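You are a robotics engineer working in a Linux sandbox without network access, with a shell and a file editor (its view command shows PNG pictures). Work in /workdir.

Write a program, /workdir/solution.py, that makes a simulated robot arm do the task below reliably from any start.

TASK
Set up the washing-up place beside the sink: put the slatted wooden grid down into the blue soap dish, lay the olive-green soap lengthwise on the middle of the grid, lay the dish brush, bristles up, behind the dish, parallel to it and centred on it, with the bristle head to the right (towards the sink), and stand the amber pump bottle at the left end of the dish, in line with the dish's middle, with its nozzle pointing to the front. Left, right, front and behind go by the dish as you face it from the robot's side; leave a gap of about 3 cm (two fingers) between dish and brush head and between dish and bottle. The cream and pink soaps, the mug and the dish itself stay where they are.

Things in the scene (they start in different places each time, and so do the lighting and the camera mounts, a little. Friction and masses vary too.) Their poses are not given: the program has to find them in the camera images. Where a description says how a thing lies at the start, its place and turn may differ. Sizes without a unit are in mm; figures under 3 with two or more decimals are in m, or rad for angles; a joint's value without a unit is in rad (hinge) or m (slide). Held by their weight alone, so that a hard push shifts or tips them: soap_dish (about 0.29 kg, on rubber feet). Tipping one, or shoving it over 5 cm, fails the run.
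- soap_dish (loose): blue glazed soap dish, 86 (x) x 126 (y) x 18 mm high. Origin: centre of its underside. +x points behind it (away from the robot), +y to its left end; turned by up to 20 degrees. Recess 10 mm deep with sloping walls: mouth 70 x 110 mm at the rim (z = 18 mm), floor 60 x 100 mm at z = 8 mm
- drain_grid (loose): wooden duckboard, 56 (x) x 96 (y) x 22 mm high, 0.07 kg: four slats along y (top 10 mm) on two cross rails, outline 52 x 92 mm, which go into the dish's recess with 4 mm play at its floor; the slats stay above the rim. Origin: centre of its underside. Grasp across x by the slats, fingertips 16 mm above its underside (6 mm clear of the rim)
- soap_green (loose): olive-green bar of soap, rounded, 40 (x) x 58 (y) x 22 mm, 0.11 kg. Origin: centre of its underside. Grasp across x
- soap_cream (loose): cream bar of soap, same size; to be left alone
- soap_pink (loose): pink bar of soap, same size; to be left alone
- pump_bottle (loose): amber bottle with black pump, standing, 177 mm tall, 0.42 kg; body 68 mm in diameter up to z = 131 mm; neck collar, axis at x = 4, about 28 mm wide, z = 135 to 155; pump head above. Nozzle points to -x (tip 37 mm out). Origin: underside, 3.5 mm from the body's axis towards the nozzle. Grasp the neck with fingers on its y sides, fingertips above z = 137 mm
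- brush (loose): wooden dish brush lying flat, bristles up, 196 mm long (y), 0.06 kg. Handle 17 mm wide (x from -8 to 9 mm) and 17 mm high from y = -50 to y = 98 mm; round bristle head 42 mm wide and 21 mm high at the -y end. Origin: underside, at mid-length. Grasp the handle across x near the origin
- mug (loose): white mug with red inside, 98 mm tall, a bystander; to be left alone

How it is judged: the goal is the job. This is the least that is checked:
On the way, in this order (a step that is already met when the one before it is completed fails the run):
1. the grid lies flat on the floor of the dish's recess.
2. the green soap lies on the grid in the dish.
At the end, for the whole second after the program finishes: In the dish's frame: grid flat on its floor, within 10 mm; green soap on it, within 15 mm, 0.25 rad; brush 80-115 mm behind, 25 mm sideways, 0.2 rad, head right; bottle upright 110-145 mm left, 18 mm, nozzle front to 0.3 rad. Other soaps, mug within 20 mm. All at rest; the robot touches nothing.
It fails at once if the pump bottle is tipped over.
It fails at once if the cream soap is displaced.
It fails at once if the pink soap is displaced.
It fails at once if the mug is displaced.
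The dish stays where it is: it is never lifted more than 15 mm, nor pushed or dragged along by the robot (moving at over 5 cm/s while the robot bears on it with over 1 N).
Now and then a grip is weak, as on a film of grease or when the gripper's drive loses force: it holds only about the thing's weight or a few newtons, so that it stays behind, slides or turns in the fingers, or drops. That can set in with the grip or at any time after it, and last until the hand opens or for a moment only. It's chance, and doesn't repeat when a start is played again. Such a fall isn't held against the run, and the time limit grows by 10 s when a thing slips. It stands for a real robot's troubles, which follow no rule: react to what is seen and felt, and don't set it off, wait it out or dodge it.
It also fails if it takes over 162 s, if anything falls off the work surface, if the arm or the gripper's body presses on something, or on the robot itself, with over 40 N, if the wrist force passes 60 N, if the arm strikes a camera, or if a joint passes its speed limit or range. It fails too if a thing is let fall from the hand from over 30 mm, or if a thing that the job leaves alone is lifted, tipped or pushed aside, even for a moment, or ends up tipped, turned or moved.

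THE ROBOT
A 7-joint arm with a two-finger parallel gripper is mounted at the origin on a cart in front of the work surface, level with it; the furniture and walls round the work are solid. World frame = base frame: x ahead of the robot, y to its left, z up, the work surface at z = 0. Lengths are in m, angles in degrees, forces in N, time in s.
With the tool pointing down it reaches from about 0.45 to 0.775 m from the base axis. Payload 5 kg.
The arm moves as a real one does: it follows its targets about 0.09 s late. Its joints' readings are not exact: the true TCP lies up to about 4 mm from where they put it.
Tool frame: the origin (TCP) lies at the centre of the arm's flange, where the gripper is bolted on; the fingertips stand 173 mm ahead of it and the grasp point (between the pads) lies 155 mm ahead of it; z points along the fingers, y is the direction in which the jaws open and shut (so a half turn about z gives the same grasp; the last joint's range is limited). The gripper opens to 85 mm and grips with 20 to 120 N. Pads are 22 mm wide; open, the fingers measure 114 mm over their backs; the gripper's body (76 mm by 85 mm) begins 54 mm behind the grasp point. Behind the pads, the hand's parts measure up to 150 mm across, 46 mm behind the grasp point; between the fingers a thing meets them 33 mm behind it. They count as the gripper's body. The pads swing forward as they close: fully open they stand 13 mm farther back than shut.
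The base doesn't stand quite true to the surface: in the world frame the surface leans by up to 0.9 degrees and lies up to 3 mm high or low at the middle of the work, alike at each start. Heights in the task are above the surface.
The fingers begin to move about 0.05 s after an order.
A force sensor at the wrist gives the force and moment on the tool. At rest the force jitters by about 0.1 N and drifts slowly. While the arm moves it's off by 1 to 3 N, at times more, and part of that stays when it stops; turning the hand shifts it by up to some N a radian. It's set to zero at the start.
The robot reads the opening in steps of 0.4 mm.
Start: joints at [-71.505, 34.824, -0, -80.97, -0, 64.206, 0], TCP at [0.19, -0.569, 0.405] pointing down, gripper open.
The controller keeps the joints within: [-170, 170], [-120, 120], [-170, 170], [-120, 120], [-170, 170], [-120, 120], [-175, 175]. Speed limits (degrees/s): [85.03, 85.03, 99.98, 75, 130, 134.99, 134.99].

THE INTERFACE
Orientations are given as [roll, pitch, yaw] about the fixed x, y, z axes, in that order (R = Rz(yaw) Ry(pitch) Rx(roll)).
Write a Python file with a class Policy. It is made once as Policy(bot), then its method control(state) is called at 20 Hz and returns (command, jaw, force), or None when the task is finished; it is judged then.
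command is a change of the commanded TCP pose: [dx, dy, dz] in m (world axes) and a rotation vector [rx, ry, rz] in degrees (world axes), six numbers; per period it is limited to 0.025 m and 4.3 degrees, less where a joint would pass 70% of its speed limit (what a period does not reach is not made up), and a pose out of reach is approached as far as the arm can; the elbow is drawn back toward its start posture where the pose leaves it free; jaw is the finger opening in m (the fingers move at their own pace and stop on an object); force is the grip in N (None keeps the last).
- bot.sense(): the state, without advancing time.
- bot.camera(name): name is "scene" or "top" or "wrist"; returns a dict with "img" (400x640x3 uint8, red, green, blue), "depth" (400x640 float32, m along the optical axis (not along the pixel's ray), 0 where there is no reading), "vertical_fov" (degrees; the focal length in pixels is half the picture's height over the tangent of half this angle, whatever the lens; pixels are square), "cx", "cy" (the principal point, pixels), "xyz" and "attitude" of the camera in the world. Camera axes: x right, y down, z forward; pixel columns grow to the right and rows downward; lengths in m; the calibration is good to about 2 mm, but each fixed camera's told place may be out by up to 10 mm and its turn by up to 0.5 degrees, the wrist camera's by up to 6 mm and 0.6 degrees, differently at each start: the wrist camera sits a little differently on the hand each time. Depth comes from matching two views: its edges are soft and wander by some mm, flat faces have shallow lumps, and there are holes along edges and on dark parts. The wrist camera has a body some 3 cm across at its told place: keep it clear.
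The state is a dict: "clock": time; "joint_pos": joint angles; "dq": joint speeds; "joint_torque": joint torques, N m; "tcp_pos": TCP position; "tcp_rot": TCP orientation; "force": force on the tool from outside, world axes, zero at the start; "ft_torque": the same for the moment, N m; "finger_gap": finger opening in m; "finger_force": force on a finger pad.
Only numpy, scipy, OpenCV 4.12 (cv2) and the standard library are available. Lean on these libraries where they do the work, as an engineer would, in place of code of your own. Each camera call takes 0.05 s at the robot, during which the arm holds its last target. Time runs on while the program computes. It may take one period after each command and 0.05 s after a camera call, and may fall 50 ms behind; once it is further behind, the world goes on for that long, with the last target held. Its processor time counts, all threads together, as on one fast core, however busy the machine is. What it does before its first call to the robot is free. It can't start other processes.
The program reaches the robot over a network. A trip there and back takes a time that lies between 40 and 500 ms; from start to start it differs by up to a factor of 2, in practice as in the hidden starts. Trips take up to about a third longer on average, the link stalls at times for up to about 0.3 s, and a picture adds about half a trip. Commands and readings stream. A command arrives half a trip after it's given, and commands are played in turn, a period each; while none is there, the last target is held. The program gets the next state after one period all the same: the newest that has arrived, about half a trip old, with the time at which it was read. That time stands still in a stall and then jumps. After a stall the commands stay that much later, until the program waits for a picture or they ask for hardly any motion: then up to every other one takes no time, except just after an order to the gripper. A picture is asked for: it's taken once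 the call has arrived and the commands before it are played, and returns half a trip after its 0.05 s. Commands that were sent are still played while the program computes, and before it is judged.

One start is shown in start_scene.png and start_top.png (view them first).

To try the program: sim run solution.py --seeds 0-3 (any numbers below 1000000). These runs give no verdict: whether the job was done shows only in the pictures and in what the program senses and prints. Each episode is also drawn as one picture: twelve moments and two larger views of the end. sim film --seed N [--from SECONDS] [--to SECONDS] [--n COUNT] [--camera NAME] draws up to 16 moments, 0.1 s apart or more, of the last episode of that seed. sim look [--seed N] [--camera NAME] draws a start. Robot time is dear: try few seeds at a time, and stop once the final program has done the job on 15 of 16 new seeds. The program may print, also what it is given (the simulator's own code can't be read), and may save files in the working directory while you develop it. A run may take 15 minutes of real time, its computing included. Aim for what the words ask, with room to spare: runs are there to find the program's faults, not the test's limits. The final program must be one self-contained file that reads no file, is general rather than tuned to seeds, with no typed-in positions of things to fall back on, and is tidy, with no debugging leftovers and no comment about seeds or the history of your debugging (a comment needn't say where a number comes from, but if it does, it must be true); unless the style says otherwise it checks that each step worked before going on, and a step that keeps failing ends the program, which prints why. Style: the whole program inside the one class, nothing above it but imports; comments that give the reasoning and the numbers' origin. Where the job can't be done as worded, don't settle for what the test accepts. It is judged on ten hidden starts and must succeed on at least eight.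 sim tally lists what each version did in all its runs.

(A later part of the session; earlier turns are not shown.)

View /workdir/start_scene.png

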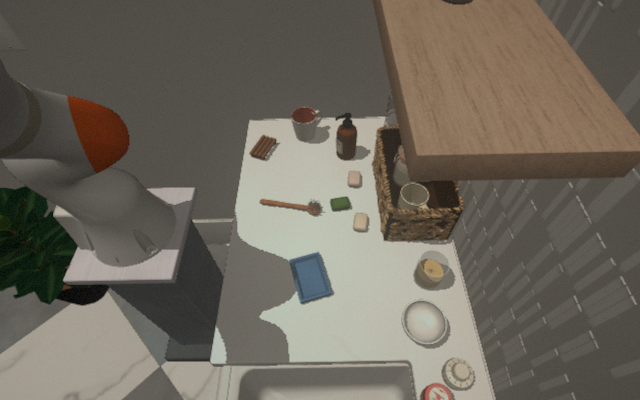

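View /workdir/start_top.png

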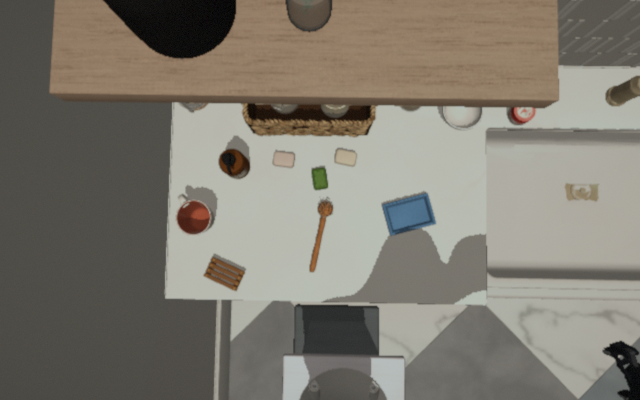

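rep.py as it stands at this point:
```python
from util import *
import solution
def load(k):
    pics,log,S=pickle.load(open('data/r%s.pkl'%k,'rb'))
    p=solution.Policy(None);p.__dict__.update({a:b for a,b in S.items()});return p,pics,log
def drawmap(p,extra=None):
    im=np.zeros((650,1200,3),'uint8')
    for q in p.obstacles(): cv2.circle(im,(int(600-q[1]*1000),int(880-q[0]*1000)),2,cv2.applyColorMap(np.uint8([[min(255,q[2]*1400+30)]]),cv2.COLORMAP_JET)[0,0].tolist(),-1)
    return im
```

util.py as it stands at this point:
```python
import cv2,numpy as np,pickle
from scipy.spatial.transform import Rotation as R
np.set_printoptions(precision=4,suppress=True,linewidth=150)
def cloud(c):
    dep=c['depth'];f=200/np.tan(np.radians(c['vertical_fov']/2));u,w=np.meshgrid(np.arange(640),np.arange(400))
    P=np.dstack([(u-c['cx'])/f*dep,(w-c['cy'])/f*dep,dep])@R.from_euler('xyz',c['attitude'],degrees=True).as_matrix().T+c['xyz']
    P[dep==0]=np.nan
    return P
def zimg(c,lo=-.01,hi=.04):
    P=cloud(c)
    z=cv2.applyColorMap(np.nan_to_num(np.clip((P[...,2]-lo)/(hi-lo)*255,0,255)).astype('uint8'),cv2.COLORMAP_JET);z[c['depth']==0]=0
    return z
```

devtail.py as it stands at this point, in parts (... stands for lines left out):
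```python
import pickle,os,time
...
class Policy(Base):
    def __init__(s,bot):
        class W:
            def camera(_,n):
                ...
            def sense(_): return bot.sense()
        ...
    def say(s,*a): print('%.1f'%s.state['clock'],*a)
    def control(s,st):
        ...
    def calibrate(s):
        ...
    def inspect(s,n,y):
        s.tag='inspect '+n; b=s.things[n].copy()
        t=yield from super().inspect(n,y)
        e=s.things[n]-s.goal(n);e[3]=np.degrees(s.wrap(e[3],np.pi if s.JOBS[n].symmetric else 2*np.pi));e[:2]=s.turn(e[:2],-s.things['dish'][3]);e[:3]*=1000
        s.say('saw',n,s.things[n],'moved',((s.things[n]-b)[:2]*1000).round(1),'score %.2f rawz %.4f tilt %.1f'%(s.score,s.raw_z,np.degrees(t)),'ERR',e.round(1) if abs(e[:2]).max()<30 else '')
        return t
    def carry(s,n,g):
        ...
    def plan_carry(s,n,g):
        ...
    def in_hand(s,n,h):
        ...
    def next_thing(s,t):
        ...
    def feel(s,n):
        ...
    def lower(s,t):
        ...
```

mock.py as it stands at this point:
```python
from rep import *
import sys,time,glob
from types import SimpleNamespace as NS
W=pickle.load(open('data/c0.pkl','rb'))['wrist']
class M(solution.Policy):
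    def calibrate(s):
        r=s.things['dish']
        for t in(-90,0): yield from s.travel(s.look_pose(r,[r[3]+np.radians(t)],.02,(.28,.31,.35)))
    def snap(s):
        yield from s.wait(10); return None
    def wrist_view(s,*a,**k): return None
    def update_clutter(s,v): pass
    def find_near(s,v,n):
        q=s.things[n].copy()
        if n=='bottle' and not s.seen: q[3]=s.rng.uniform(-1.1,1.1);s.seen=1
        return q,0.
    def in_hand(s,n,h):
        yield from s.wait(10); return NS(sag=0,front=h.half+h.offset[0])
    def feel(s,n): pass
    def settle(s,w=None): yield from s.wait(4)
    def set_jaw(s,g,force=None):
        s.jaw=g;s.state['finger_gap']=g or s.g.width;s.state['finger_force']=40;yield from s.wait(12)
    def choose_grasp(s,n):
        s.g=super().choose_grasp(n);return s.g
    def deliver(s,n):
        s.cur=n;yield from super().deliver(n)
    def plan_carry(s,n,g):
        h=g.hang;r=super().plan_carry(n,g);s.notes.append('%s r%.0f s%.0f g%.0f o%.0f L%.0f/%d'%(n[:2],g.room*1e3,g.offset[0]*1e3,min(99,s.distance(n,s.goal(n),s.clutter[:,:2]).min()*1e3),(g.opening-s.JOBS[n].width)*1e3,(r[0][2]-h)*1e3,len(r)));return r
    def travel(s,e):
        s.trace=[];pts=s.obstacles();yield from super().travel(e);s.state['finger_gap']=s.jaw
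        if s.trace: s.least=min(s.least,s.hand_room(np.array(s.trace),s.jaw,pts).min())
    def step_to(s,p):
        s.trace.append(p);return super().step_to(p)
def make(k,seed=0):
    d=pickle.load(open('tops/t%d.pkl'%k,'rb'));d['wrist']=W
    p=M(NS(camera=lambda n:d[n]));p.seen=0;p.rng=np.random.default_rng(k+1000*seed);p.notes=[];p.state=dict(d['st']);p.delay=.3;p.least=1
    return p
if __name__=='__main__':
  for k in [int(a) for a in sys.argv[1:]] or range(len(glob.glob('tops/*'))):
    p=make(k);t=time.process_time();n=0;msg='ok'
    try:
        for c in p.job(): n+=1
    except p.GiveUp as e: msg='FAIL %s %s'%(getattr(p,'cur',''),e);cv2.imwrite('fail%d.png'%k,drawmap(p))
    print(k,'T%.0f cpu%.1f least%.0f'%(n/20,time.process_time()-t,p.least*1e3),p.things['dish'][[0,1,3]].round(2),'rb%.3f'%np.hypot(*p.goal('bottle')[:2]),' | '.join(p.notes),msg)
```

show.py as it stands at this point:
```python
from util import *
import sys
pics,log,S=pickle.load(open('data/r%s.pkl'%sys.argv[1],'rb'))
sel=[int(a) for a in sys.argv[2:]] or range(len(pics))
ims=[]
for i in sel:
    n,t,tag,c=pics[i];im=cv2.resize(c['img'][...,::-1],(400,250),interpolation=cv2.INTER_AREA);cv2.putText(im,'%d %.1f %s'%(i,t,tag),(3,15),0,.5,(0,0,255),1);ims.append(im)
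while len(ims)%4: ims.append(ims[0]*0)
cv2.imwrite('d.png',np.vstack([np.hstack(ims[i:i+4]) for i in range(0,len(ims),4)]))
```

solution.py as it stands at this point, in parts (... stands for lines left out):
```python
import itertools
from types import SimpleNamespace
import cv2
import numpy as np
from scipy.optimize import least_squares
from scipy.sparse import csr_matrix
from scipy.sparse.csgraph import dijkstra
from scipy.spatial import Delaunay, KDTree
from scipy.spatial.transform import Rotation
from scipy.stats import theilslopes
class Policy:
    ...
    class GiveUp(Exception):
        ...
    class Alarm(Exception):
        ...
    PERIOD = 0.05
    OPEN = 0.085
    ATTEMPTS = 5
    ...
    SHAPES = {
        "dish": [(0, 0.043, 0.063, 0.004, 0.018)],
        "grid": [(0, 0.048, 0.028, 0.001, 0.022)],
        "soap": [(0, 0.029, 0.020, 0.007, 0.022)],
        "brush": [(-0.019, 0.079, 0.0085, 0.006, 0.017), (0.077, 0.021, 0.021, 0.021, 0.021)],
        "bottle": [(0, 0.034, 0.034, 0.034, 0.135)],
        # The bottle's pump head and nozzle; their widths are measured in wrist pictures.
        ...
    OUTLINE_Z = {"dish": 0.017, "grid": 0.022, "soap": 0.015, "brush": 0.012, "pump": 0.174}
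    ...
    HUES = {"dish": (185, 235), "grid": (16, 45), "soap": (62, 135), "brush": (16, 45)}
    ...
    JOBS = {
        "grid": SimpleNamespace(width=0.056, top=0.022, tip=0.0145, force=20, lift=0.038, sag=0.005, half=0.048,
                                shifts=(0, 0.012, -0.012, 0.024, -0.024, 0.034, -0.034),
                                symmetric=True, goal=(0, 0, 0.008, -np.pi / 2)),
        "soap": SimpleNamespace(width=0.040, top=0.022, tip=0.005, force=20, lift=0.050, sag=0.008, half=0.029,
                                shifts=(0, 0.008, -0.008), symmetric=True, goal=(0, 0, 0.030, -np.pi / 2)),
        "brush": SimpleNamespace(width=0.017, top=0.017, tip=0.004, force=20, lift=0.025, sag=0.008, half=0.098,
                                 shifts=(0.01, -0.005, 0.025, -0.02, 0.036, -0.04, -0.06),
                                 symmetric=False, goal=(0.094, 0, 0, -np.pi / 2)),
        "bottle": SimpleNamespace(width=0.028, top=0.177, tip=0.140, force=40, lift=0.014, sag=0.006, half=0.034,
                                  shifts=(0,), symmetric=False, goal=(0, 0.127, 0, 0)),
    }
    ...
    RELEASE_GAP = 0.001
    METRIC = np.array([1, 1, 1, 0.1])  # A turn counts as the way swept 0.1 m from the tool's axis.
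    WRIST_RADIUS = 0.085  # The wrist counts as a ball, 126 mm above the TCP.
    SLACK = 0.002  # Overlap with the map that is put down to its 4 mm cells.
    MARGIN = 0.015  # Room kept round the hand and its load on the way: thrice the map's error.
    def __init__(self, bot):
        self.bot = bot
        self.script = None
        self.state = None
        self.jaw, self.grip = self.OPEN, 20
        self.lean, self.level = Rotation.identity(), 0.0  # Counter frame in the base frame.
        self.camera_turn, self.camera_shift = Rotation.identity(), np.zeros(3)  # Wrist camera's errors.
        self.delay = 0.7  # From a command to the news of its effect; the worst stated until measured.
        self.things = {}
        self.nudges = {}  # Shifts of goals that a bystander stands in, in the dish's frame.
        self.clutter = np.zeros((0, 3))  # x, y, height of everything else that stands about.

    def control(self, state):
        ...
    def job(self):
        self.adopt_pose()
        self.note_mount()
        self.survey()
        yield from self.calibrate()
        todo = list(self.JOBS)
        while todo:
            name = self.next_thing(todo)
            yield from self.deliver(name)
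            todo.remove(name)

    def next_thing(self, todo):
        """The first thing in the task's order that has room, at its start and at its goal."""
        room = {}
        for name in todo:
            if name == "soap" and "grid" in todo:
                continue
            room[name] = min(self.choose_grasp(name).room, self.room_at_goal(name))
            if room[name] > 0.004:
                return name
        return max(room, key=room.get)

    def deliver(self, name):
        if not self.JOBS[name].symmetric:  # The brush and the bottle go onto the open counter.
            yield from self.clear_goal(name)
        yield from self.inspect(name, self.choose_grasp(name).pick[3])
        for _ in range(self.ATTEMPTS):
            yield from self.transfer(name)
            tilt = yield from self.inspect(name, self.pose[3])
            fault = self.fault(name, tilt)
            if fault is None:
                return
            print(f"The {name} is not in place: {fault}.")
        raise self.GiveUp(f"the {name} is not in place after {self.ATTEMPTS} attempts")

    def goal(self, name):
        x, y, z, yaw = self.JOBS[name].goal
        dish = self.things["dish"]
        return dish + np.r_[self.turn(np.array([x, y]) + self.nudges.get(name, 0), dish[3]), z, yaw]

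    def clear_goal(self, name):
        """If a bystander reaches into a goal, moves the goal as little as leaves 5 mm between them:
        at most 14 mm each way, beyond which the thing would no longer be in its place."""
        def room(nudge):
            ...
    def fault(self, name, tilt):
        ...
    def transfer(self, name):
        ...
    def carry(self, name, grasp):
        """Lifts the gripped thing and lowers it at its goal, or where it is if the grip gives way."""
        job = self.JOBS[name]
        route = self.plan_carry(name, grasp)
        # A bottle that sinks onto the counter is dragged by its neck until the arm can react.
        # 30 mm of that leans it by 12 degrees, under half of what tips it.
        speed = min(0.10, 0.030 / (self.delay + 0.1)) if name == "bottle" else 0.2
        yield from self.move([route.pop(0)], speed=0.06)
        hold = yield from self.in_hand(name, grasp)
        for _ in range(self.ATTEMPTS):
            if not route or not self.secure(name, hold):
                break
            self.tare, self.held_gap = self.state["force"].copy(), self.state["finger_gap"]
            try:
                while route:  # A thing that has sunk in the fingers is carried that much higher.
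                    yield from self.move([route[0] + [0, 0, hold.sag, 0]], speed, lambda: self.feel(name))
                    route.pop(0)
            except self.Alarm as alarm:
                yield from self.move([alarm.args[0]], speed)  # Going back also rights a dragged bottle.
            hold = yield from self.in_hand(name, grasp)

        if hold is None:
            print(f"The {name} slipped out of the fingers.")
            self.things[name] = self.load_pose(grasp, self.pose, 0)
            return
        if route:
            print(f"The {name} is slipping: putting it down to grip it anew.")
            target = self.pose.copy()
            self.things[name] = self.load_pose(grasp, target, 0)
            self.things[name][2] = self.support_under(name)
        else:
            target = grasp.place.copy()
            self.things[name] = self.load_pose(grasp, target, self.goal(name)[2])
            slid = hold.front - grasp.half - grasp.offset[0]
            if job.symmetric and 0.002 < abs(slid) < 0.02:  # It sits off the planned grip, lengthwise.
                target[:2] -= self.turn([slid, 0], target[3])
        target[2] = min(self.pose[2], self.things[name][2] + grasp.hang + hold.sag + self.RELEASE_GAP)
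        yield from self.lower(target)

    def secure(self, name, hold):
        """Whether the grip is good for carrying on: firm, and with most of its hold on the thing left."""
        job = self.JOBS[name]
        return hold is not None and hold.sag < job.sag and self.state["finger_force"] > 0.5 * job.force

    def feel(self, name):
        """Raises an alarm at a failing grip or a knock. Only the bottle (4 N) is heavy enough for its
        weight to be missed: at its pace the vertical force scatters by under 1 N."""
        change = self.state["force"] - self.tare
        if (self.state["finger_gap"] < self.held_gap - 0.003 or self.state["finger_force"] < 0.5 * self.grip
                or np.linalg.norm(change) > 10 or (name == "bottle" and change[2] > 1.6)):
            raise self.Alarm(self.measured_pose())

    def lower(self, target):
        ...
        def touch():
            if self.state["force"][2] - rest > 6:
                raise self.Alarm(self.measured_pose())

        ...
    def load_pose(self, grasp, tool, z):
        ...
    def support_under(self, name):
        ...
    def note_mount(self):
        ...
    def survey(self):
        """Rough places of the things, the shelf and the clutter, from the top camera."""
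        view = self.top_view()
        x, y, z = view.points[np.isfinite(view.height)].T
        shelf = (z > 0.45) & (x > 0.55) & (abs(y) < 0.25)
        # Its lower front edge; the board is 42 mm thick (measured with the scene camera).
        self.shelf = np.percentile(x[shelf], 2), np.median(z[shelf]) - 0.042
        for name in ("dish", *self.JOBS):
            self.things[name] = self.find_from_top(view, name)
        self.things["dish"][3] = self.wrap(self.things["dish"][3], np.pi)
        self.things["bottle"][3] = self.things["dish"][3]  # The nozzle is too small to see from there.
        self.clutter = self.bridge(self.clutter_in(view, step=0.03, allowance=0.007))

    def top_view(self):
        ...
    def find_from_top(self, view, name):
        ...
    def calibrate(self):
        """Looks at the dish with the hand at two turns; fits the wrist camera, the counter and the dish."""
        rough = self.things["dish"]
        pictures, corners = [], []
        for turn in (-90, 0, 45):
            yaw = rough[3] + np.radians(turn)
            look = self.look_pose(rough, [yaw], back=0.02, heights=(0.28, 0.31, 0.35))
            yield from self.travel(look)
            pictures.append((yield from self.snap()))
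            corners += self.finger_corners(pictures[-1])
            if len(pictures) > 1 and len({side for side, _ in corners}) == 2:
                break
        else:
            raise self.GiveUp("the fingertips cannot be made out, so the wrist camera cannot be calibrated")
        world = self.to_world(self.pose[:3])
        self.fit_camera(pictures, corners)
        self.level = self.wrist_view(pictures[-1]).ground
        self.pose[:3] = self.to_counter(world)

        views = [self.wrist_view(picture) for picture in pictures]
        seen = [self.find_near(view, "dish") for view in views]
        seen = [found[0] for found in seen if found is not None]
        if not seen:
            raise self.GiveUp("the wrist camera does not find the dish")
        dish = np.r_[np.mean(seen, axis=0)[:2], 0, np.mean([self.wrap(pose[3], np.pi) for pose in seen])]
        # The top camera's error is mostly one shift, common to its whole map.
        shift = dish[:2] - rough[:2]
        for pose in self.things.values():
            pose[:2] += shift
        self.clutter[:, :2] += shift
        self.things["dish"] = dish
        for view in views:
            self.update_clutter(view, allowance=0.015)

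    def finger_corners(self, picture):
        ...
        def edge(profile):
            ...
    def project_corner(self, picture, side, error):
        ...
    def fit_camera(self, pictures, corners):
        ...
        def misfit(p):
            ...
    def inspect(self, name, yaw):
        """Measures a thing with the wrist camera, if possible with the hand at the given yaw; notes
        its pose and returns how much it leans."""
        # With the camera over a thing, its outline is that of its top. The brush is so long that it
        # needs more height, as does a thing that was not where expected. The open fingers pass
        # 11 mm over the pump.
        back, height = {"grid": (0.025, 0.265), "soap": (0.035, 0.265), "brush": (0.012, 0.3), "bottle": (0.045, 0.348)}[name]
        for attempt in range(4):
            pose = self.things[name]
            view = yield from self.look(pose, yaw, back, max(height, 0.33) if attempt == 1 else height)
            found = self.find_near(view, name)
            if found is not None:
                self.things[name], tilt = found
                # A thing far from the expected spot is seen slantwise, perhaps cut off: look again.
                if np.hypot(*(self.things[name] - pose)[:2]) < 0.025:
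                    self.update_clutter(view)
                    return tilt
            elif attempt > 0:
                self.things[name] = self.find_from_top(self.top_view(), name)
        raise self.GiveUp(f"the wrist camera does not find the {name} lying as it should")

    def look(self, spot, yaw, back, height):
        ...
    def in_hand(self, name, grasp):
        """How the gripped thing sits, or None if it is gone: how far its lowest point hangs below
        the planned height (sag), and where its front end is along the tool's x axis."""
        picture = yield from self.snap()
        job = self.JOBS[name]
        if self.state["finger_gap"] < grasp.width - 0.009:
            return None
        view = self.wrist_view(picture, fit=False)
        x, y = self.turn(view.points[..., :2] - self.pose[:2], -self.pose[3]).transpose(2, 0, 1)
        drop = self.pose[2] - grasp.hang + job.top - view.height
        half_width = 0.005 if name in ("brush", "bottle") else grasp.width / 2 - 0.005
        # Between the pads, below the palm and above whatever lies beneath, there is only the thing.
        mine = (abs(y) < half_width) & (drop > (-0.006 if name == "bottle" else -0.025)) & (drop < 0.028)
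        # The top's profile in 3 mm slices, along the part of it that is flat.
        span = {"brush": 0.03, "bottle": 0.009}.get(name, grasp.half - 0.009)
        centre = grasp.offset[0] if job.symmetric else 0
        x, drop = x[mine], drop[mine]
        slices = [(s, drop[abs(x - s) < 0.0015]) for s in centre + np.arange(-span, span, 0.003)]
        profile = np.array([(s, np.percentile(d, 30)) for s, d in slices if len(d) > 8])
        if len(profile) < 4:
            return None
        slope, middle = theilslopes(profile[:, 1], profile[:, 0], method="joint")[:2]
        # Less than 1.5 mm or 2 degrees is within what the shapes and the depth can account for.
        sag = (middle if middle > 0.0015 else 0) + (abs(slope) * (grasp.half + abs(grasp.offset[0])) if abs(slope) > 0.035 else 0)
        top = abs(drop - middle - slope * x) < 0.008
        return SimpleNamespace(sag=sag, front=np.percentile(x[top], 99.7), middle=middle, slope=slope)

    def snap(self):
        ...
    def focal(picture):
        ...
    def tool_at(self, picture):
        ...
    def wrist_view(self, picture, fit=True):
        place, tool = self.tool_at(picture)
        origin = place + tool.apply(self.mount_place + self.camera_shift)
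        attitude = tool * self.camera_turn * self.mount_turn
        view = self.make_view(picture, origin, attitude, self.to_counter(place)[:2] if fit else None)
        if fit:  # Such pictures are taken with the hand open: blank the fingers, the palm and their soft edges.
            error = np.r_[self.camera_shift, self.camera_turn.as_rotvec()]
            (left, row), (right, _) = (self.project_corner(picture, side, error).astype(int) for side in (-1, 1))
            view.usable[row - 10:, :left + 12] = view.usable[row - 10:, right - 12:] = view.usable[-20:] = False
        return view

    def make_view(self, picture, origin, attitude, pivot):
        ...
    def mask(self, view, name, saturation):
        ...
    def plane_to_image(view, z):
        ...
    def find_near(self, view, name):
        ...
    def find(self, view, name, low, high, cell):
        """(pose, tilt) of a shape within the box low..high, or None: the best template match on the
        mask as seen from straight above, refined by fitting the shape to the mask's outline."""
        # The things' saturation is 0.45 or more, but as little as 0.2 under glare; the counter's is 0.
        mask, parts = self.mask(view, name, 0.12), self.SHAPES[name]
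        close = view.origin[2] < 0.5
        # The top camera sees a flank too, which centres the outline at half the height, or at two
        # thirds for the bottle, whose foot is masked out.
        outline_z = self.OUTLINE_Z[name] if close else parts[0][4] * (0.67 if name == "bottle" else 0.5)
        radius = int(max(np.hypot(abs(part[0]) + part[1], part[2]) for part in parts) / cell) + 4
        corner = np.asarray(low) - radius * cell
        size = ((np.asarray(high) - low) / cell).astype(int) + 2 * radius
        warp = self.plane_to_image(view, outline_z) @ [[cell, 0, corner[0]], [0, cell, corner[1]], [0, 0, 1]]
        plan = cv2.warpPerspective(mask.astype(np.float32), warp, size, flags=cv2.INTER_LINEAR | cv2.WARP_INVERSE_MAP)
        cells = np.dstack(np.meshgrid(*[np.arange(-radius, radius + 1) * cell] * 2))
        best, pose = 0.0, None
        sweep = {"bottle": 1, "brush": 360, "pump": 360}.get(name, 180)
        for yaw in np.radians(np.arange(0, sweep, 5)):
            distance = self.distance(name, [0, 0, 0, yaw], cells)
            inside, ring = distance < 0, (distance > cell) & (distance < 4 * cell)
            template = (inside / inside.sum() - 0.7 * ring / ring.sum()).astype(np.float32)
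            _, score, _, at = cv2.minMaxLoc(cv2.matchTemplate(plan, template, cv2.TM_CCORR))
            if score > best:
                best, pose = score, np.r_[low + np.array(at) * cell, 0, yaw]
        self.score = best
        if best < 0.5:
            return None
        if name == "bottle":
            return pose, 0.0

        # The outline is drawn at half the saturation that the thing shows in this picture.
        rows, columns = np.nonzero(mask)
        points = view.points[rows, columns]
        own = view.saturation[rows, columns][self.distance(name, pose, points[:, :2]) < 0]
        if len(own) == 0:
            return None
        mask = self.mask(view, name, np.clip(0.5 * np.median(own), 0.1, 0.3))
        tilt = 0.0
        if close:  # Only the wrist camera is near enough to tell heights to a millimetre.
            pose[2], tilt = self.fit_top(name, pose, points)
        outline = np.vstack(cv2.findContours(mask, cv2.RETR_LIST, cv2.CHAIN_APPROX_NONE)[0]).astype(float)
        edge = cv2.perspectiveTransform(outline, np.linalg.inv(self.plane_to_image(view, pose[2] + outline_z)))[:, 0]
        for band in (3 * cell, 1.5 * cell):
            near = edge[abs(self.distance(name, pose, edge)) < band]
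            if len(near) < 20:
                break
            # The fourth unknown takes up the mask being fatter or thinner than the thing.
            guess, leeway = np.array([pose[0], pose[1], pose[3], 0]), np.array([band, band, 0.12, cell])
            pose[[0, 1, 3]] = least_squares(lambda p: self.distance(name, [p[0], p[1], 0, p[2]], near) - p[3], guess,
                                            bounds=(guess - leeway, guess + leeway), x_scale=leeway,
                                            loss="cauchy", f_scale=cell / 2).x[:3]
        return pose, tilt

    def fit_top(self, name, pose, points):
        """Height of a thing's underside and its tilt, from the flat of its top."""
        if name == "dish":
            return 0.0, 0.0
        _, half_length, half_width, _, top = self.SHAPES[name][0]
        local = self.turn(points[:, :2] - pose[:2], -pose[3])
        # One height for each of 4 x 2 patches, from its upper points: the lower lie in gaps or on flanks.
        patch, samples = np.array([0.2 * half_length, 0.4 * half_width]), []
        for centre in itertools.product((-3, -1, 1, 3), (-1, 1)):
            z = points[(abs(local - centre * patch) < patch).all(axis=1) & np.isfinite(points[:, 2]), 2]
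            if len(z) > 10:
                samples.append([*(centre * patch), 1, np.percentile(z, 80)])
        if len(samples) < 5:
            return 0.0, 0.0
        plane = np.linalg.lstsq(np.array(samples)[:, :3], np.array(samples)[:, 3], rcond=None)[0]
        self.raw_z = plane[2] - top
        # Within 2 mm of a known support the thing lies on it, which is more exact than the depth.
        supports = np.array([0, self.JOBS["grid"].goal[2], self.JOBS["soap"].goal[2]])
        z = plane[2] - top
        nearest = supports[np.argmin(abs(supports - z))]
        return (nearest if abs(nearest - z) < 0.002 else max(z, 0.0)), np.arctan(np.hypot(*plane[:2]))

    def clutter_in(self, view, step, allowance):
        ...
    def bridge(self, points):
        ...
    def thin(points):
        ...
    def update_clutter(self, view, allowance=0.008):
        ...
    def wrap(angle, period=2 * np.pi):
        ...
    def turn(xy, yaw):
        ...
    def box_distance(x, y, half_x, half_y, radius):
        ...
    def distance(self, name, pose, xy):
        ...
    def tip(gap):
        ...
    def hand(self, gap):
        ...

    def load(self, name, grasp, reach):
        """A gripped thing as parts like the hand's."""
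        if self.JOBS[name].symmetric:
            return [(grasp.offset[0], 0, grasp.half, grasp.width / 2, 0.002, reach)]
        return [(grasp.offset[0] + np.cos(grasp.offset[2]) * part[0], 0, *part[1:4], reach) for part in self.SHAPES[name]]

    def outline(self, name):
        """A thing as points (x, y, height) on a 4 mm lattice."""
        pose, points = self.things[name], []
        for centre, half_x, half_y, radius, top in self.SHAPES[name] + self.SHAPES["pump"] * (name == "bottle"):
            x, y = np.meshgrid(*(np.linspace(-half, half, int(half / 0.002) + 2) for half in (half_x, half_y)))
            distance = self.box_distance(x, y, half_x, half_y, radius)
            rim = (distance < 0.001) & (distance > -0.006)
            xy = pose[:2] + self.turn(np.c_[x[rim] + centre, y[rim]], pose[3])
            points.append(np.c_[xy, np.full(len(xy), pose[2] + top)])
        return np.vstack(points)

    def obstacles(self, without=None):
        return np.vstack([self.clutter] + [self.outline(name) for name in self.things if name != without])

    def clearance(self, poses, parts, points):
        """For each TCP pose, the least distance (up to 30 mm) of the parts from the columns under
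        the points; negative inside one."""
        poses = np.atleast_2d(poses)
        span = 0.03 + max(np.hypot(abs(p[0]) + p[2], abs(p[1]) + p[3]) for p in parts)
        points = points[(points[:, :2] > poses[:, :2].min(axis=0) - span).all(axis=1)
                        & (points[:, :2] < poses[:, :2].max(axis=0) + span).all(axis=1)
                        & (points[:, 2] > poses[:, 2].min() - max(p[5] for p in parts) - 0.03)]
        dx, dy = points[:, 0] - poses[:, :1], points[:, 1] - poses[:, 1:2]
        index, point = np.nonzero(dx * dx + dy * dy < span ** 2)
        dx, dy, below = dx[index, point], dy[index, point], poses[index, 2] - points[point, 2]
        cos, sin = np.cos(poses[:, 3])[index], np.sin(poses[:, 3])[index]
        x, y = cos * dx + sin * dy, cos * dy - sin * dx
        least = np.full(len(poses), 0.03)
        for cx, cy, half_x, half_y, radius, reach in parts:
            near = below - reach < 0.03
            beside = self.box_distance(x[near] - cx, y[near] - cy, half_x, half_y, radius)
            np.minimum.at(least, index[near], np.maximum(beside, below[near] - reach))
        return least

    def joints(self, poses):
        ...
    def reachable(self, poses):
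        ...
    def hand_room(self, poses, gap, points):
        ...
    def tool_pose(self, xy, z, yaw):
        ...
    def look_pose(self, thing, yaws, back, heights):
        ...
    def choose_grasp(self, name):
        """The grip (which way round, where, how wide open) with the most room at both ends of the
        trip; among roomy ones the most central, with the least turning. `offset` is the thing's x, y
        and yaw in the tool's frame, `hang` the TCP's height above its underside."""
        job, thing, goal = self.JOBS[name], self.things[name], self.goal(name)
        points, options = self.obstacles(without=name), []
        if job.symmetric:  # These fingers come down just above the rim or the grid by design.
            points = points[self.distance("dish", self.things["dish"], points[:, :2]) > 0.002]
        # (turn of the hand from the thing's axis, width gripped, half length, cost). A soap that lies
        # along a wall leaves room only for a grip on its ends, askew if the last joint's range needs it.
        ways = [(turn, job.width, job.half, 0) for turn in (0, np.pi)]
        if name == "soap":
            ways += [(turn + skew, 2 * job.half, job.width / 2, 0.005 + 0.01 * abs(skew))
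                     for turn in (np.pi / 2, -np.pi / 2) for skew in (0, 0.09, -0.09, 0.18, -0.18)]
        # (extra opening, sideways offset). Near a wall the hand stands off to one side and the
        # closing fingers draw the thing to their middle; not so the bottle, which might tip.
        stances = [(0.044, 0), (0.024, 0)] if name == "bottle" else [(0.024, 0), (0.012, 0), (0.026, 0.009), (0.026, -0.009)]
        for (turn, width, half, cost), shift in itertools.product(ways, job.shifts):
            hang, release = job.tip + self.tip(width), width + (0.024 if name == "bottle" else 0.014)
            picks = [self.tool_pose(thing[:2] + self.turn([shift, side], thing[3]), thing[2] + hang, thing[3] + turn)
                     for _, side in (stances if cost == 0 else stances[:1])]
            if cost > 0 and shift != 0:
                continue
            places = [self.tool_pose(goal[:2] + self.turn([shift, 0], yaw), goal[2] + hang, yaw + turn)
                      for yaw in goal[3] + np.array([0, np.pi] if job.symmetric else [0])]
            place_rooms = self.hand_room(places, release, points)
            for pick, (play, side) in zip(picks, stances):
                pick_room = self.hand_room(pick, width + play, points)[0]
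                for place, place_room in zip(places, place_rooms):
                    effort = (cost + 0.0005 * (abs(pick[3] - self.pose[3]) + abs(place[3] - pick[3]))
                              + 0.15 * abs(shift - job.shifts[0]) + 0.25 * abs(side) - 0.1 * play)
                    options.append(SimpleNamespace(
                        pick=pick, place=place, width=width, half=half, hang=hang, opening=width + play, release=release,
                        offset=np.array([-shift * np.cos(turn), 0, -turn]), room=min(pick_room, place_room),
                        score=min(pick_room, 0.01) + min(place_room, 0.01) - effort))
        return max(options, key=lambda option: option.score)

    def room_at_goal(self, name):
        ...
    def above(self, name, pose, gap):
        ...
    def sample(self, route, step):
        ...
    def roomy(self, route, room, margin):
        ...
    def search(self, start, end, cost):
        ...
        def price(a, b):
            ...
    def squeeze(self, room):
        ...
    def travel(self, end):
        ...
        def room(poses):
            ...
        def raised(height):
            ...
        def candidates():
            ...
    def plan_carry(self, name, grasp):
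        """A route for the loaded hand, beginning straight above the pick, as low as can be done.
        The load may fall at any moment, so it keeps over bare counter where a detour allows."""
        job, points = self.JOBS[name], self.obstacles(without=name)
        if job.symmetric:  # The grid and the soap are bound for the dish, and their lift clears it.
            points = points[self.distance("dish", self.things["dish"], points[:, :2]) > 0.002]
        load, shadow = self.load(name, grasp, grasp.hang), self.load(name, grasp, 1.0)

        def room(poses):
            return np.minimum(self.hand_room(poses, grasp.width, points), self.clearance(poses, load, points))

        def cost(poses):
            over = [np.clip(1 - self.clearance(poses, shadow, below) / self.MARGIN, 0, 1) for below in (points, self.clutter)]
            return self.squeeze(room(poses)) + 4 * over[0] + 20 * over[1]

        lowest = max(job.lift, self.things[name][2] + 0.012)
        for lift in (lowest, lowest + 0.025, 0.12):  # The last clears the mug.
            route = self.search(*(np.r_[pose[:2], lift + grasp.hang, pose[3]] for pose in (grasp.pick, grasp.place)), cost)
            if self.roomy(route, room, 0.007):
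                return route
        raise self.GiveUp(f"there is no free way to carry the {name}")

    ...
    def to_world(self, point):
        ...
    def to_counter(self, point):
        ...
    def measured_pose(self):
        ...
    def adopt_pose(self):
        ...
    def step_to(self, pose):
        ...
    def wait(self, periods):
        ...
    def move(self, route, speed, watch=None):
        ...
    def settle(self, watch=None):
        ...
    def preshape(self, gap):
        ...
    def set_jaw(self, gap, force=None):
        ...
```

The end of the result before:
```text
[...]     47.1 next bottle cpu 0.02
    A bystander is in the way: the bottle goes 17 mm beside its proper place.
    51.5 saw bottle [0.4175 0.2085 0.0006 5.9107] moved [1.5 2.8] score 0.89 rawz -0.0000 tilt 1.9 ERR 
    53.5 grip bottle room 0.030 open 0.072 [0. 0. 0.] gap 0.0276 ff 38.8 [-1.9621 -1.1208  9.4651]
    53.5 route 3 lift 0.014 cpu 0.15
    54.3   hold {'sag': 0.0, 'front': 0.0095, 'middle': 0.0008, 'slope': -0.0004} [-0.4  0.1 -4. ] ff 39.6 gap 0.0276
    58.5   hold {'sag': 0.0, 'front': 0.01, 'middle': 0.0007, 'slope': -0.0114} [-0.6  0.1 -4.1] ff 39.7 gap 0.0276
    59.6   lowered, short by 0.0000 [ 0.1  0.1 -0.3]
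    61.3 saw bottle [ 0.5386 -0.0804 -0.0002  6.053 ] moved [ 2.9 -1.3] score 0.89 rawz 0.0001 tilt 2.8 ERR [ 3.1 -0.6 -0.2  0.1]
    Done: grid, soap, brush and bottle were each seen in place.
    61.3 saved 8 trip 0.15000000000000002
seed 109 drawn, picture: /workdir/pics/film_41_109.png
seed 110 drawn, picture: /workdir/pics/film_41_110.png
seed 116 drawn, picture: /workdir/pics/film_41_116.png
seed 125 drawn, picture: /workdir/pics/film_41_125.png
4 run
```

```bash
cd /workdir; python3 -c "
from rep import *
p,pics,log=load(7);n='brush';im=drawmap(p);print(p.pose,p.things[n],p.joints(p.pose),p.jaw)
g=p.choose_grasp(n);print(g);e=p.above(n,g.pick,g.opening);pts=p.obstacles()
print(e,p.joints(e))
for r in ([p.pose,e],[p.pose,np.r_[e[:2],p.pose[2],e[3]],e]): print(p.hand_room(p.sample(r,.012),p.jaw,pts))
cv2.imwrite('d.png',im)
"
```

View /workdir/d.png

View /workdir/pics/film_41_125.png

```text
[0.4792 0.0323 0.3    2.976 ] [0.4651 0.0361 0.0002 6.1174] [[   4.627    29.7181 -107.7652   42.5167 -165.8855]] 0.043
namespace(pick=array([0.4074, 0.0549, 0.1773, 2.9758]), place=array([ 0.5427, -0.2038,  0.1771,  1.8798]), width=0.017, half=0.098, hang=np.float64(0.1771276288749638), opening=0.043, release=0.031, offset=array([-0.06  ,  0.    , -3.1416]), room=np.float64(5.6808223062698726e-05), score=np.float64(-0.0006412933314587747))
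[0.4074 0.0549 0.2041 2.9758] [[   8.3831   36.1749 -119.9182   23.907  -162.116 ]]
[-0.013  -0.0217 -0.024  -0.0276 -0.0259 -0.023  -0.0169 -0.0101 -0.0033  0.0034 -0.0042 -1.    ]
[-0.013  -0.0168 -0.0158 -0.013  -0.0117 -0.0011  0.0102  0.0046  0.0031 -1.     -1.     -1.     -1.     -1.     -1.     -1.    ]
```

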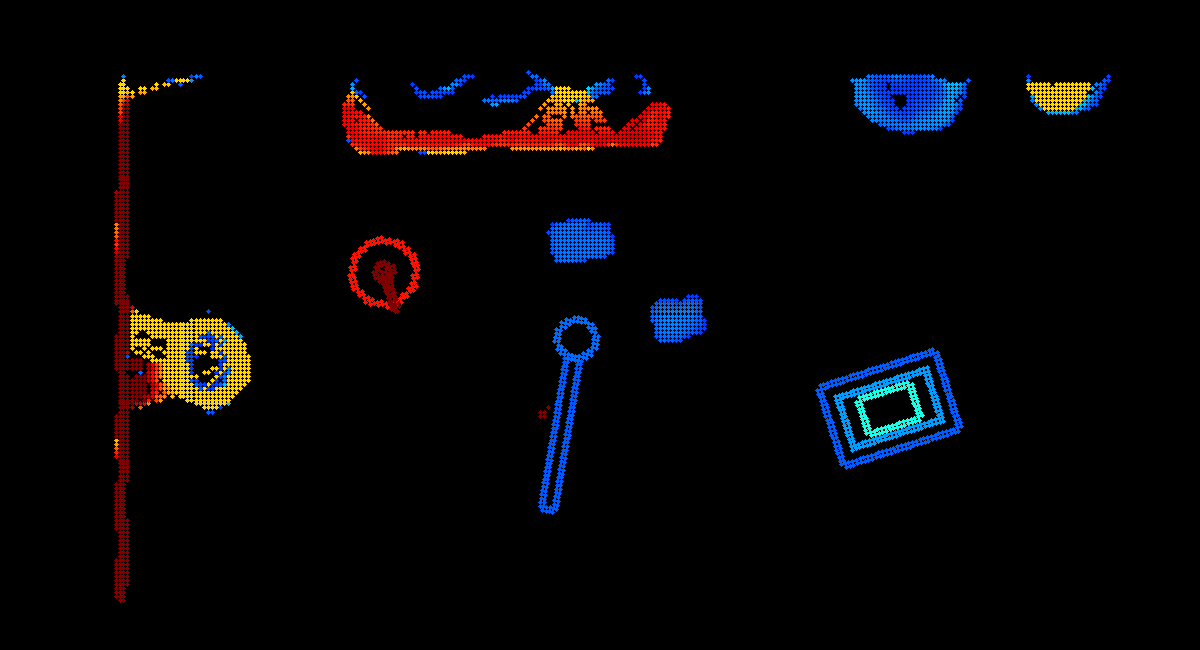

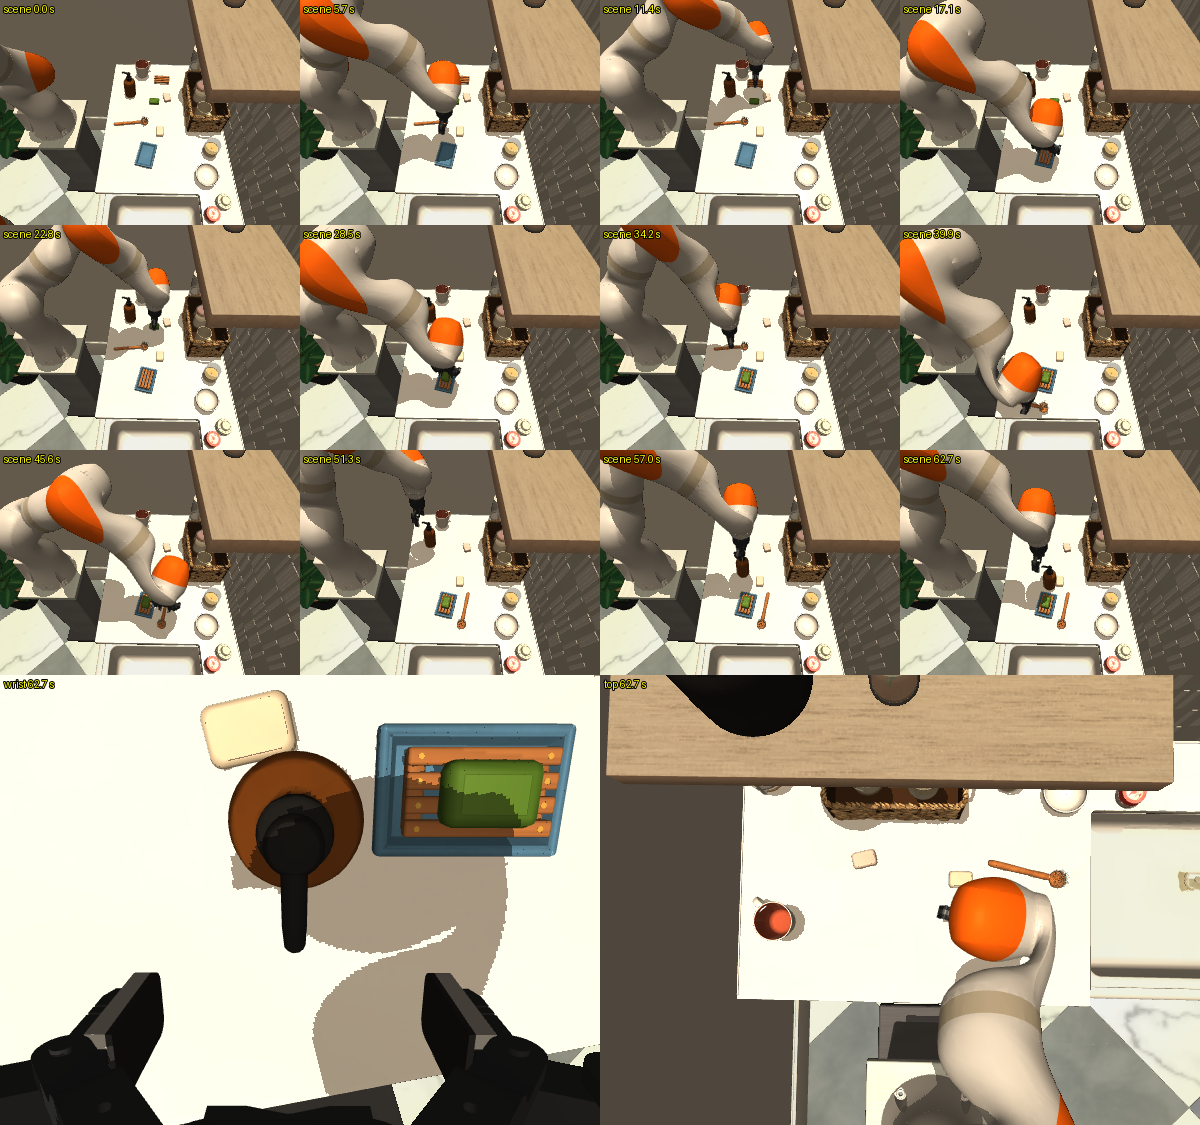

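```bash
cd /workdir; python3 - <<'E'
s=open('solution.py').read()
def rep(a,b,n=1):
    global s
    assert s.count(a)==n,(a,s.count(a))
    s=s.replace(a,b)
def between(a,b,new):
    global s
    i=s.index(a);j=s.index(b,i);s=s[:i]+new+s[j:]
rep("view.usable[row - 10:, :left + 12] = view.usable[row - 10:, right - 12:] = view.usable[-20:] = False",
    "view.usable[row - 10:, :left + 12] = view.usable[row - 10:, right - 12:] = False\n            view.usable[row + 75:] = False")
rep("        self.score = best\n","");rep("        self.raw_z = plane[2] - top\n","")
rep('''            todo.remove(name)

''','''            todo.remove(name)
        if self.troubled:  # What fell may have knocked what was already in place; the dish holds the grid.
            for name in ("soap", "brush", "bottle"):
                yield from self.deliver(name)

''')
between("    def deliver(","    def goal(",'''    def deliver(self, name):
        """Moves a thing until it is seen to be in its place."""
        if not self.JOBS[name].symmetric and name not in self.nudges:  # Bound for the open counter.
            yield from self.clear_goal(name)
        fault = self.fault(name, (yield from self.inspect(name, self.choose_grasp(name).pick[3])))
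        for attempt in range(self.ATTEMPTS):
            if fault is None:
                return
            if attempt > 0:
                print(f"The {name} is not in place: {fault}.")
                self.troubled = True
            yield from self.transfer(name)
            fault = self.fault(name, (yield from self.inspect(name, self.pose[3])))
        if fault is not None:
            raise self.GiveUp(f"after {self.ATTEMPTS} attempts the {name} is not in place: {fault}")

''')
rep("        self.things = {}\n","        self.things = {}\n        self.nozzle_known = self.troubled = False\n")
rep('''                self.things[name], tilt = found
''','''                self.things[name], tilt = found
                self.nozzle_known |= name == "bottle"
''')
between("        for _ in range(self.ATTEMPTS):\n            if not route","            try:",'''        for _ in range(self.ATTEMPTS):
            # A failing grip ends the trip, unless that would mean putting the thing on a bystander.
            over_bystander = self.distance(name, self.load_pose(grasp, self.pose, 0), self.clutter[:, :2]).min() < 0
            if not route or hold is None or not (self.secure(name, hold) or over_bystander):
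                break
            calm = self.state
''')
rep("lambda: self.feel(name))","lambda: self.feel(name, calm))")
rep("return hold is not None and hold.sag < job.sag","return hold.sag < job.sag")
between("    def feel(","            raise self.Alarm",'''    def feel(self, name, calm):
        """Raises an alarm at a failing grip or a knock, going by the state at rest. Only the bottle
        (4 N) is heavy enough for its weight to be missed: at its pace that reading scatters by under 1 N."""
        change = self.state["force"] - calm["force"]
        if (self.state["finger_gap"] < calm["finger_gap"] - 0.003 or self.state["finger_force"] < 0.5 * calm["finger_force"]
                or np.linalg.norm(change) > 10 or (name == "bottle" and change[2] > 1.6)):
''')
rep('''                target[:2] -= self.turn([slid, 0], target[3])
''','''                target[:2] -= self.turn([slid, 0], target[3])
            elif name == "bottle":  # It hangs a degree aslant, its foot a measured 3 mm away from the nozzle.
                target[:2] -= self.turn([0.003, 0], self.things[name][3])
''')
rep('''        if len(profile) < 4:
            return None
''','''        if len(profile) < 4:  # Something is between the fingers, but not at all as it should be.
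            return SimpleNamespace(sag=0.02, front=grasp.offset[0] + grasp.half)
''')
rep("(middle if middle > 0.0015 else 0)","(abs(middle) if abs(middle) > 0.002 else 0)")
rep("Less than 1.5 mm or 2 degrees","Less than 2 mm or 2 degrees")
rep("99.7), middle=middle, slope=slope)","99.7))")
between("    def outline(","    def obstacles",'''    def outline(self, name):
        """A thing as points (x, y, height) on a 4 mm lattice."""
        pose, parts, points = self.things[name], self.SHAPES[name], []
        if name == "bottle":  # Until the nozzle has been seen it may point any way.
            parts = parts + self.SHAPES["pump"] if self.nozzle_known else [(0, 0.041, 0.041, 0.041, 0.177)]
        for centre, half_x, half_y, radius, top in parts:
            x, y = np.meshgrid(*(np.linspace(-half, half, int(half / 0.002) + 2) for half in (half_x, half_y)))
            distance = self.box_distance(x, y, half_x, half_y, radius)
            keep = (distance < 0.001) & ((distance > -0.004) | (np.indices(x.shape) % 3 == 0).all(axis=0))
            xy = pose[:2] + self.turn(np.c_[x[keep] + centre, y[keep]], pose[3])
            points.append(np.c_[xy, np.full(len(xy), pose[2] + top)])
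        return np.vstack(points)

'''.replace("on a 4 mm lattice","4 mm apart along its edge and 12 mm apart inside"))
rep('''        if job.symmetric:  # These fingers come down just above the rim or the grid by design.
            points = points[self.distance("dish", self.things["dish"], points[:, :2]) > 0.002]
''','''        at_goal = self.beside_dish(points) if job.symmetric else points
''')
rep("self.hand_room(places, release, points)","self.hand_room(places, release, at_goal)")
rep('''        if job.symmetric:  # The grid and the soap are bound for the dish, and their lift clears it.
            points = points[self.distance("dish", self.things["dish"], points[:, :2]) > 0.002]
''','''        if job.symmetric:
            points = self.beside_dish(points)
''')
rep("    def clearance(",'''    def beside_dish(self, points):
        """Leaves out the dish and what is in it: the grid and the soap are meant to go there, and
        their carrying height and their grips clear it by design."""
        return points[self.distance("dish", self.things["dish"], points[:, :2]) > 0.002]

    def clearance(''')
between("        for (turn, width, half, cost), shift in","            places = [",'''        # A thing that fell against the dish, or askew into it, may have to be gripped higher up.
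        rises = (0, 0.004, 0.008) if name != "grid" and thing[2] > 0.005 else (0,)
        for (turn, width, half, cost), shift, rise in itertools.product(ways, job.shifts, rises):
            if cost > 0 and shift != 0:
                continue
            hang, release = job.tip + rise + self.tip(width), width + (0.024 if name == "bottle" else 0.014)
            picks = [self.tool_pose(thing[:2] + self.turn([shift, side], thing[3]), thing[2] + hang, thing[3] + turn)
                     for _, side in (stances if cost == 0 else stances[:1])]
''')
rep("0.25 * abs(side) - 0.1 * play)","0.25 * abs(side) + 0.7 * rise - 0.1 * play)")
rep('''        self.clutter = self.bridge(''','''        # Where a thing would fall off the counter: the sink and the floor in front.
        rows, columns = np.nonzero(view.height[::3, ::3] < -0.03)
        self.void = cv2.perspectiveTransform(3.0 * np.c_[columns, rows][None], np.linalg.inv(self.plane_to_image(view, 0)))[0]
        self.clutter = self.bridge(''')
rep("        self.clutter[:, :2] += shift\n","        self.clutter[:, :2] += shift\n        self.void += shift\n")
rep('''            return self.squeeze(room(poses)) + 4 * over[0] + 20 * over[1]
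''','''            brink = np.clip(1 - void.query(poses[:, :2], distance_upper_bound=0.07)[0] / 0.07, 0, 1)
            return self.squeeze(room(poses)) + 4 * over[0] + 20 * over[1] + 100 * brink ** 2
''')
rep("load, shadow = self.load(name, grasp, grasp.hang), self.load(name, grasp, 1.0)","load, shadow, void = self.load(name, grasp, grasp.hang), self.load(name, grasp, 1.0), KDTree(self.void)")
rep("so it keeps over bare counter where a detour allows.","so it keeps over bare counter, 70 mm from the edge, where a detour allows.")
open('solution.py','w').write(s)
s=open('devtail.py').read()
rep("'score %.2f rawz %.4f tilt %.1f'%(s.score,s.raw_z,np.degrees(t))","'tilt %.1f'%np.degrees(t)")
rep("def feel(s,n):\n        try: super().feel(n)","def feel(s,n,c):\n        try: super().feel(n,c)")
rep("-s.tare","-c['force']")
open('devtail.py','w').write(s)
s=open('mock.py').read()
rep("def feel(s,n)","def feel(s,n,c)")
open('mock.py','w').write(s)
E
export OMP_NUM_THREADS=1; seq 0 29 | xargs -P4 -n4 python3 mock.py | sort -n
cat > dips.py <<'E'
from util import *
import sys
for k in sys.argv[1:]:
    pics,log,S=pickle.load(open('data/r%s.pkl'%k,'rb'));out=[]
    for st,q,j,t in log:
        if j==0 and t[:5] in('carry','lower') and st['finger_force']<(28 if 'bottle' in t else 15): out.append((t,round(st['clock'],1),round(st['finger_force'])))
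    print(k,len(out),out[:8])
E
python3 dips.py 3 4 5 6 7 8 9 10; sim tally | tail -4
```

```text
0 T59 cpu3.3 least11 [ 0.45 -0.24  0.26] rb0.430 gr r30 s-0 g99 o24 L38/7 | so r30 s-0 g99 o24 L50/2 | br r17 s-10 g99 o24 L25/5 | bo r27 s0 g99 o44 L14/2 ok
A bystander is in the way: the bottle goes 16 mm beside its proper place.
A bystander is in the way: the bottle goes 17 mm beside its proper place.
A bystander is in the way: the brush goes 6 mm beside its proper place.
A bystander is in the way: the brush goes 6 mm beside its proper place.
1 T59 cpu3.9 least12 [ 0.51 -0.11 -0.32] rb0.545 gr r18 s0 g87 o24 L38/7 | so r30 s0 g99 o24 L50/4 | br r17 s-10 g5 o24 L25/6 | bo r17 s0 g28 o44 L14/3 ok
2 T61 cpu3.4 least11 [ 0.55 -0.14 -0.14] rb0.572 gr r12 s0 g68 o26 L38/5 | so r30 s0 g90 o24 L50/3 | br r17 s-10 g8 o24 L25/9 | bo r30 s0 g22 o44 L14/2 ok
3 T53 cpu2.3 least7 [ 0.49 -0.16  0.06] rb0.480 gr r28 s0 g99 o24 L38/3 | so r30 s0 g99 o24 L50/2 | br r17 s-10 g85 o24 L25/3 | bo r30 s0 g99 o44 L14/2 ok
4 T61 cpu5.3 least11 [ 0.56 -0.29 -0.26] rb0.611 gr r15 s-24 g99 o24 L38/2 | so r19 s-0 g99 o24 L50/2 | br r17 s-10 g80 o24 L25/4 | bo r26 s0 g99 o44 L14/3 ok
5 T56 cpu4.5 least9 [ 0.53 -0.12  0.  ] rb0.531 gr r30 s-0 g95 o24 L38/4 | so r18 s-0 g99 o24 L50/3 | br r17 s-10 g12 o24 L25/6 | bo r30 s0 g63 o44 L14/2 ok
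6 T54 cpu4.1 least12 [ 0.45 -0.18 -0.03] rb0.458 gr r23 s-0 g99 o24 L38/5 | so r30 s-0 g99 o24 L50/2 | br r17 s-10 g87 o24 L25/4 | bo r15 s0 g94 o44 L14/2 ok
7 T56 cpu3.1 least11 [ 0.51 -0.27  0.16] rb0.506 gr r25 s0 g99 o24 L38/3 | so r18 s0 g99 o24 L50/2 | br r17 s10 g99 o24 L25/3 | bo r30 s0 g99 o44 L14/2 ok
8 T57 cpu2.7 least11 [ 0.52 -0.2  -0.1 ] rb0.540 gr r13 s-0 g22 o24 L38/6 | so r16 s-0 g41 o24 L50/3 | br r17 s-10 g83 o24 L25/3 | bo r30 s0 g18 o44 L14/3 ok
9 T61 cpu6.0 least7 [ 0.57 -0.2  -0.12] rb0.573 gr r30 s0 g55 o24 L38/2 | so r10 s-0 g77 o26 L50/3 | br r17 s-10 g24 o24 L50/8 | bo r30 s0 g5 o44 L14/3 ok
10 T64 cpu6.5 least1 [ 0.49 -0.22 -0.  ] rb0.502 gr r27 s0 g99 o24 L38/7 | br r17 s10 g53 o24 L50/6 | bo r30 s0 g52 o44 L14/2 | so r1 s0 g99 o42 L50/5 ok
11 T55 cpu2.9 least7 [ 0.53 -0.22  0.1 ] rb0.522 gr r30 s-0 g99 o24 L38/3 | so r30 s-0 g99 o24 L50/2 | br r13 s-10 g40 o24 L25/7 | bo r27 s0 g38 o44 L14/4 ok
12 T55 cpu4.6 least10 [ 0.5  -0.1  -0.33] rb0.541 gr r30 s-0 g99 o24 L38/2 | so r10 s-0 g99 o24 L50/3 | br r17 s-10 g38 o24 L25/4 | bo r30 s0 g21 o44 L14/3 ok
13 T63 cpu4.8 least5 [ 0.5  -0.14  0.07] rb0.493 gr r11 s0 g83 o24 L38/4 | so r6 s0 g99 o42 L50/4 | br r17 s-10 g5 o24 L25/11 | bo r30 s0 g78 o44 L14/2 ok
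14 T55 cpu3.5 least8 [ 0.47 -0.15  0.22] rb0.441 gr r8 s-34 g99 o26 L38/4 | so r12 s-8 g99 o24 L50/2 | br r9 s10 g99 o24 L25/2 | bo r30 s0 g99 o44 L14/2 ok
15 T52 cpu2.7 least11 [ 0.51 -0.21  0.14] rb0.497 gr r30 s-0 g99 o24 L38/2 | so r21 s-0 g99 o24 L50/2 | br r11 s-10 g99 o24 L25/3 | bo r30 s0 g99 o44 L14/3 ok
16 T57 cpu2.9 least11 [ 0.46 -0.28  0.31] rb0.451 gr r17 s0 g99 o24 L38/2 | so r15 s0 g99 o24 L50/4 | br r17 s10 g66 o24 L25/4 | bo r30 s0 g99 o44 L14/2 ok
17 T61 cpu4.3 least7 [ 0.53 -0.27 -0.1 ] rb0.560 gr r27 s0 g99 o24 L38/3 | so r30 s0 g99 o24 L50/4 | br r17 s-10 g99 o24 L25/3 | bo r30 s0 g99 o44 L14/3 ok
18 T57 cpu3.4 least11 [ 0.52 -0.21 -0.25] rb0.563 gr r30 s0 g99 o24 L38/5 | so r22 s0 g99 o24 L50/2 | br r17 s-10 g69 o24 L25/5 | bo r30 s0 g68 o44 L14/2 ok
19 T60 cpu3.2 least11 [ 0.5  -0.15 -0.2 ] rb0.525 gr r25 s-0 g80 o24 L38/2 | so r30 s-0 g94 o24 L50/4 | br r15 s-10 g6 o24 L25/11 | bo r30 s0 g17 o44 L14/2 ok
20 T56 cpu3.1 least10 [ 0.58 -0.18  0.11] rb0.571 gr r30 s0 g99 o24 L38/2 | so r22 s-0 g99 o24 L50/2 | br r11 s60 g61 o24 L25/4 | bo r27 s0 g84 o44 L14/4 ok
21 T53 cpu3.4 least11 [ 0.5  -0.14  0.05] rb0.491 gr r12 s-12 g99 o24 L38/3 | so r30 s0 g99 o24 L50/2 | br r17 s-10 g88 o24 L25/3 | bo r30 s0 g99 o44 L14/2 ok
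22 T64 cpu10.4 least11 [ 0.57 -0.24 -0.21] rb0.605 gr r30 s-0 g99 o24 L38/9 | so r19 s-0 g99 o24 L50/4 | br r17 s-10 g76 o24 L50/9 | bo r30 s0 g45 o44 L14/2 ok
23 T54 cpu4.4 least10 [ 0.52 -0.11 -0.22] rb0.545 gr r13 s-0 g99 o24 L38/3 | so r19 s-0 g99 o24 L50/2 | br r17 s-10 g46 o24 L25/3 | bo r30 s0 g81 o44 L14/3 ok
24 T58 cpu6.5 least11 [ 0.54 -0.21  0.17] rb0.525 gr r12 s0 g99 o24 L38/4 | so r12 s-0 g99 o24 L50/2 | br r17 s-10 g99 o24 L50/6 | bo r30 s0 g99 o44 L14/2 ok
25 T60 cpu3.4 least11 [ 0.51 -0.2  -0.22] rb0.531 gr r30 s-0 g69 o24 L38/5 | so r30 s0 g90 o24 L50/4 | br r17 s-10 g49 o24 L25/5 | bo r30 s0 g2 o44 L14/3 ok
26 T57 cpu2.9 least11 [ 0.47 -0.24  0.34] rb0.445 gr r30 s0 g99 o24 L38/2 | so r19 s0 g99 o42 L50/3 | br r17 s-10 g99 o24 L25/2 | bo r30 s0 g99 o44 L14/3 ok
27 T56 cpu4.3 least12 [ 0.47 -0.19  0.28] rb0.439 gr r10 s-0 g99 o24 L38/6 | so r30 s-0 g99 o24 L50/2 | br r17 s-10 g99 o24 L25/5 | bo r30 s0 g99 o44 L14/2 ok
28 T64 cpu3.6 least7 [ 0.56 -0.28 -0.05] rb0.582 gr r30 s-0 g99 o24 L38/4 | so r10 s0 g99 o24 L50/3 | br r17 s10 g90 o24 L25/5 | bo r30 s0 g80 o44 L14/2 ok
29 T55 cpu2.5 least11 [ 0.49 -0.2   0.28] rb0.463 gr r16 s0 g99 o24 L38/6 | so r30 s0 g99 o24 L50/2 | br r11 s-10 g99 o24 L25/4 | bo r30 s0 g99 o44 L14/2 ok
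3 4 [('carry soap', 34.4, 11), ('carry soap', 34.4, 9), ('carry brush', 46.5, 7), ('carry brush', 46.5, 4)]
4 0 []
5 0 []
6 0 []
7 0 []
8 0 []
9 0 []
10 0 []
version 4, dev.py: 3 runs, on seeds 1,3,5; peak wrist force 11 N, highest fall 1 mm, largest shift of a thing to be left alone 0 mm
version 5, cap.py: 30 runs, on seeds 100-129; peak wrist force 0 N, highest fall 0 mm, largest shift of a thing to be left alone 0 mm
version 6, dev.py: 4 runs, on seeds 109-110,116,125; peak wrist force 10 N, highest fall 1 mm, largest shift of a thing to be left alone 0 mm
The program as it stands hasn't run.
```

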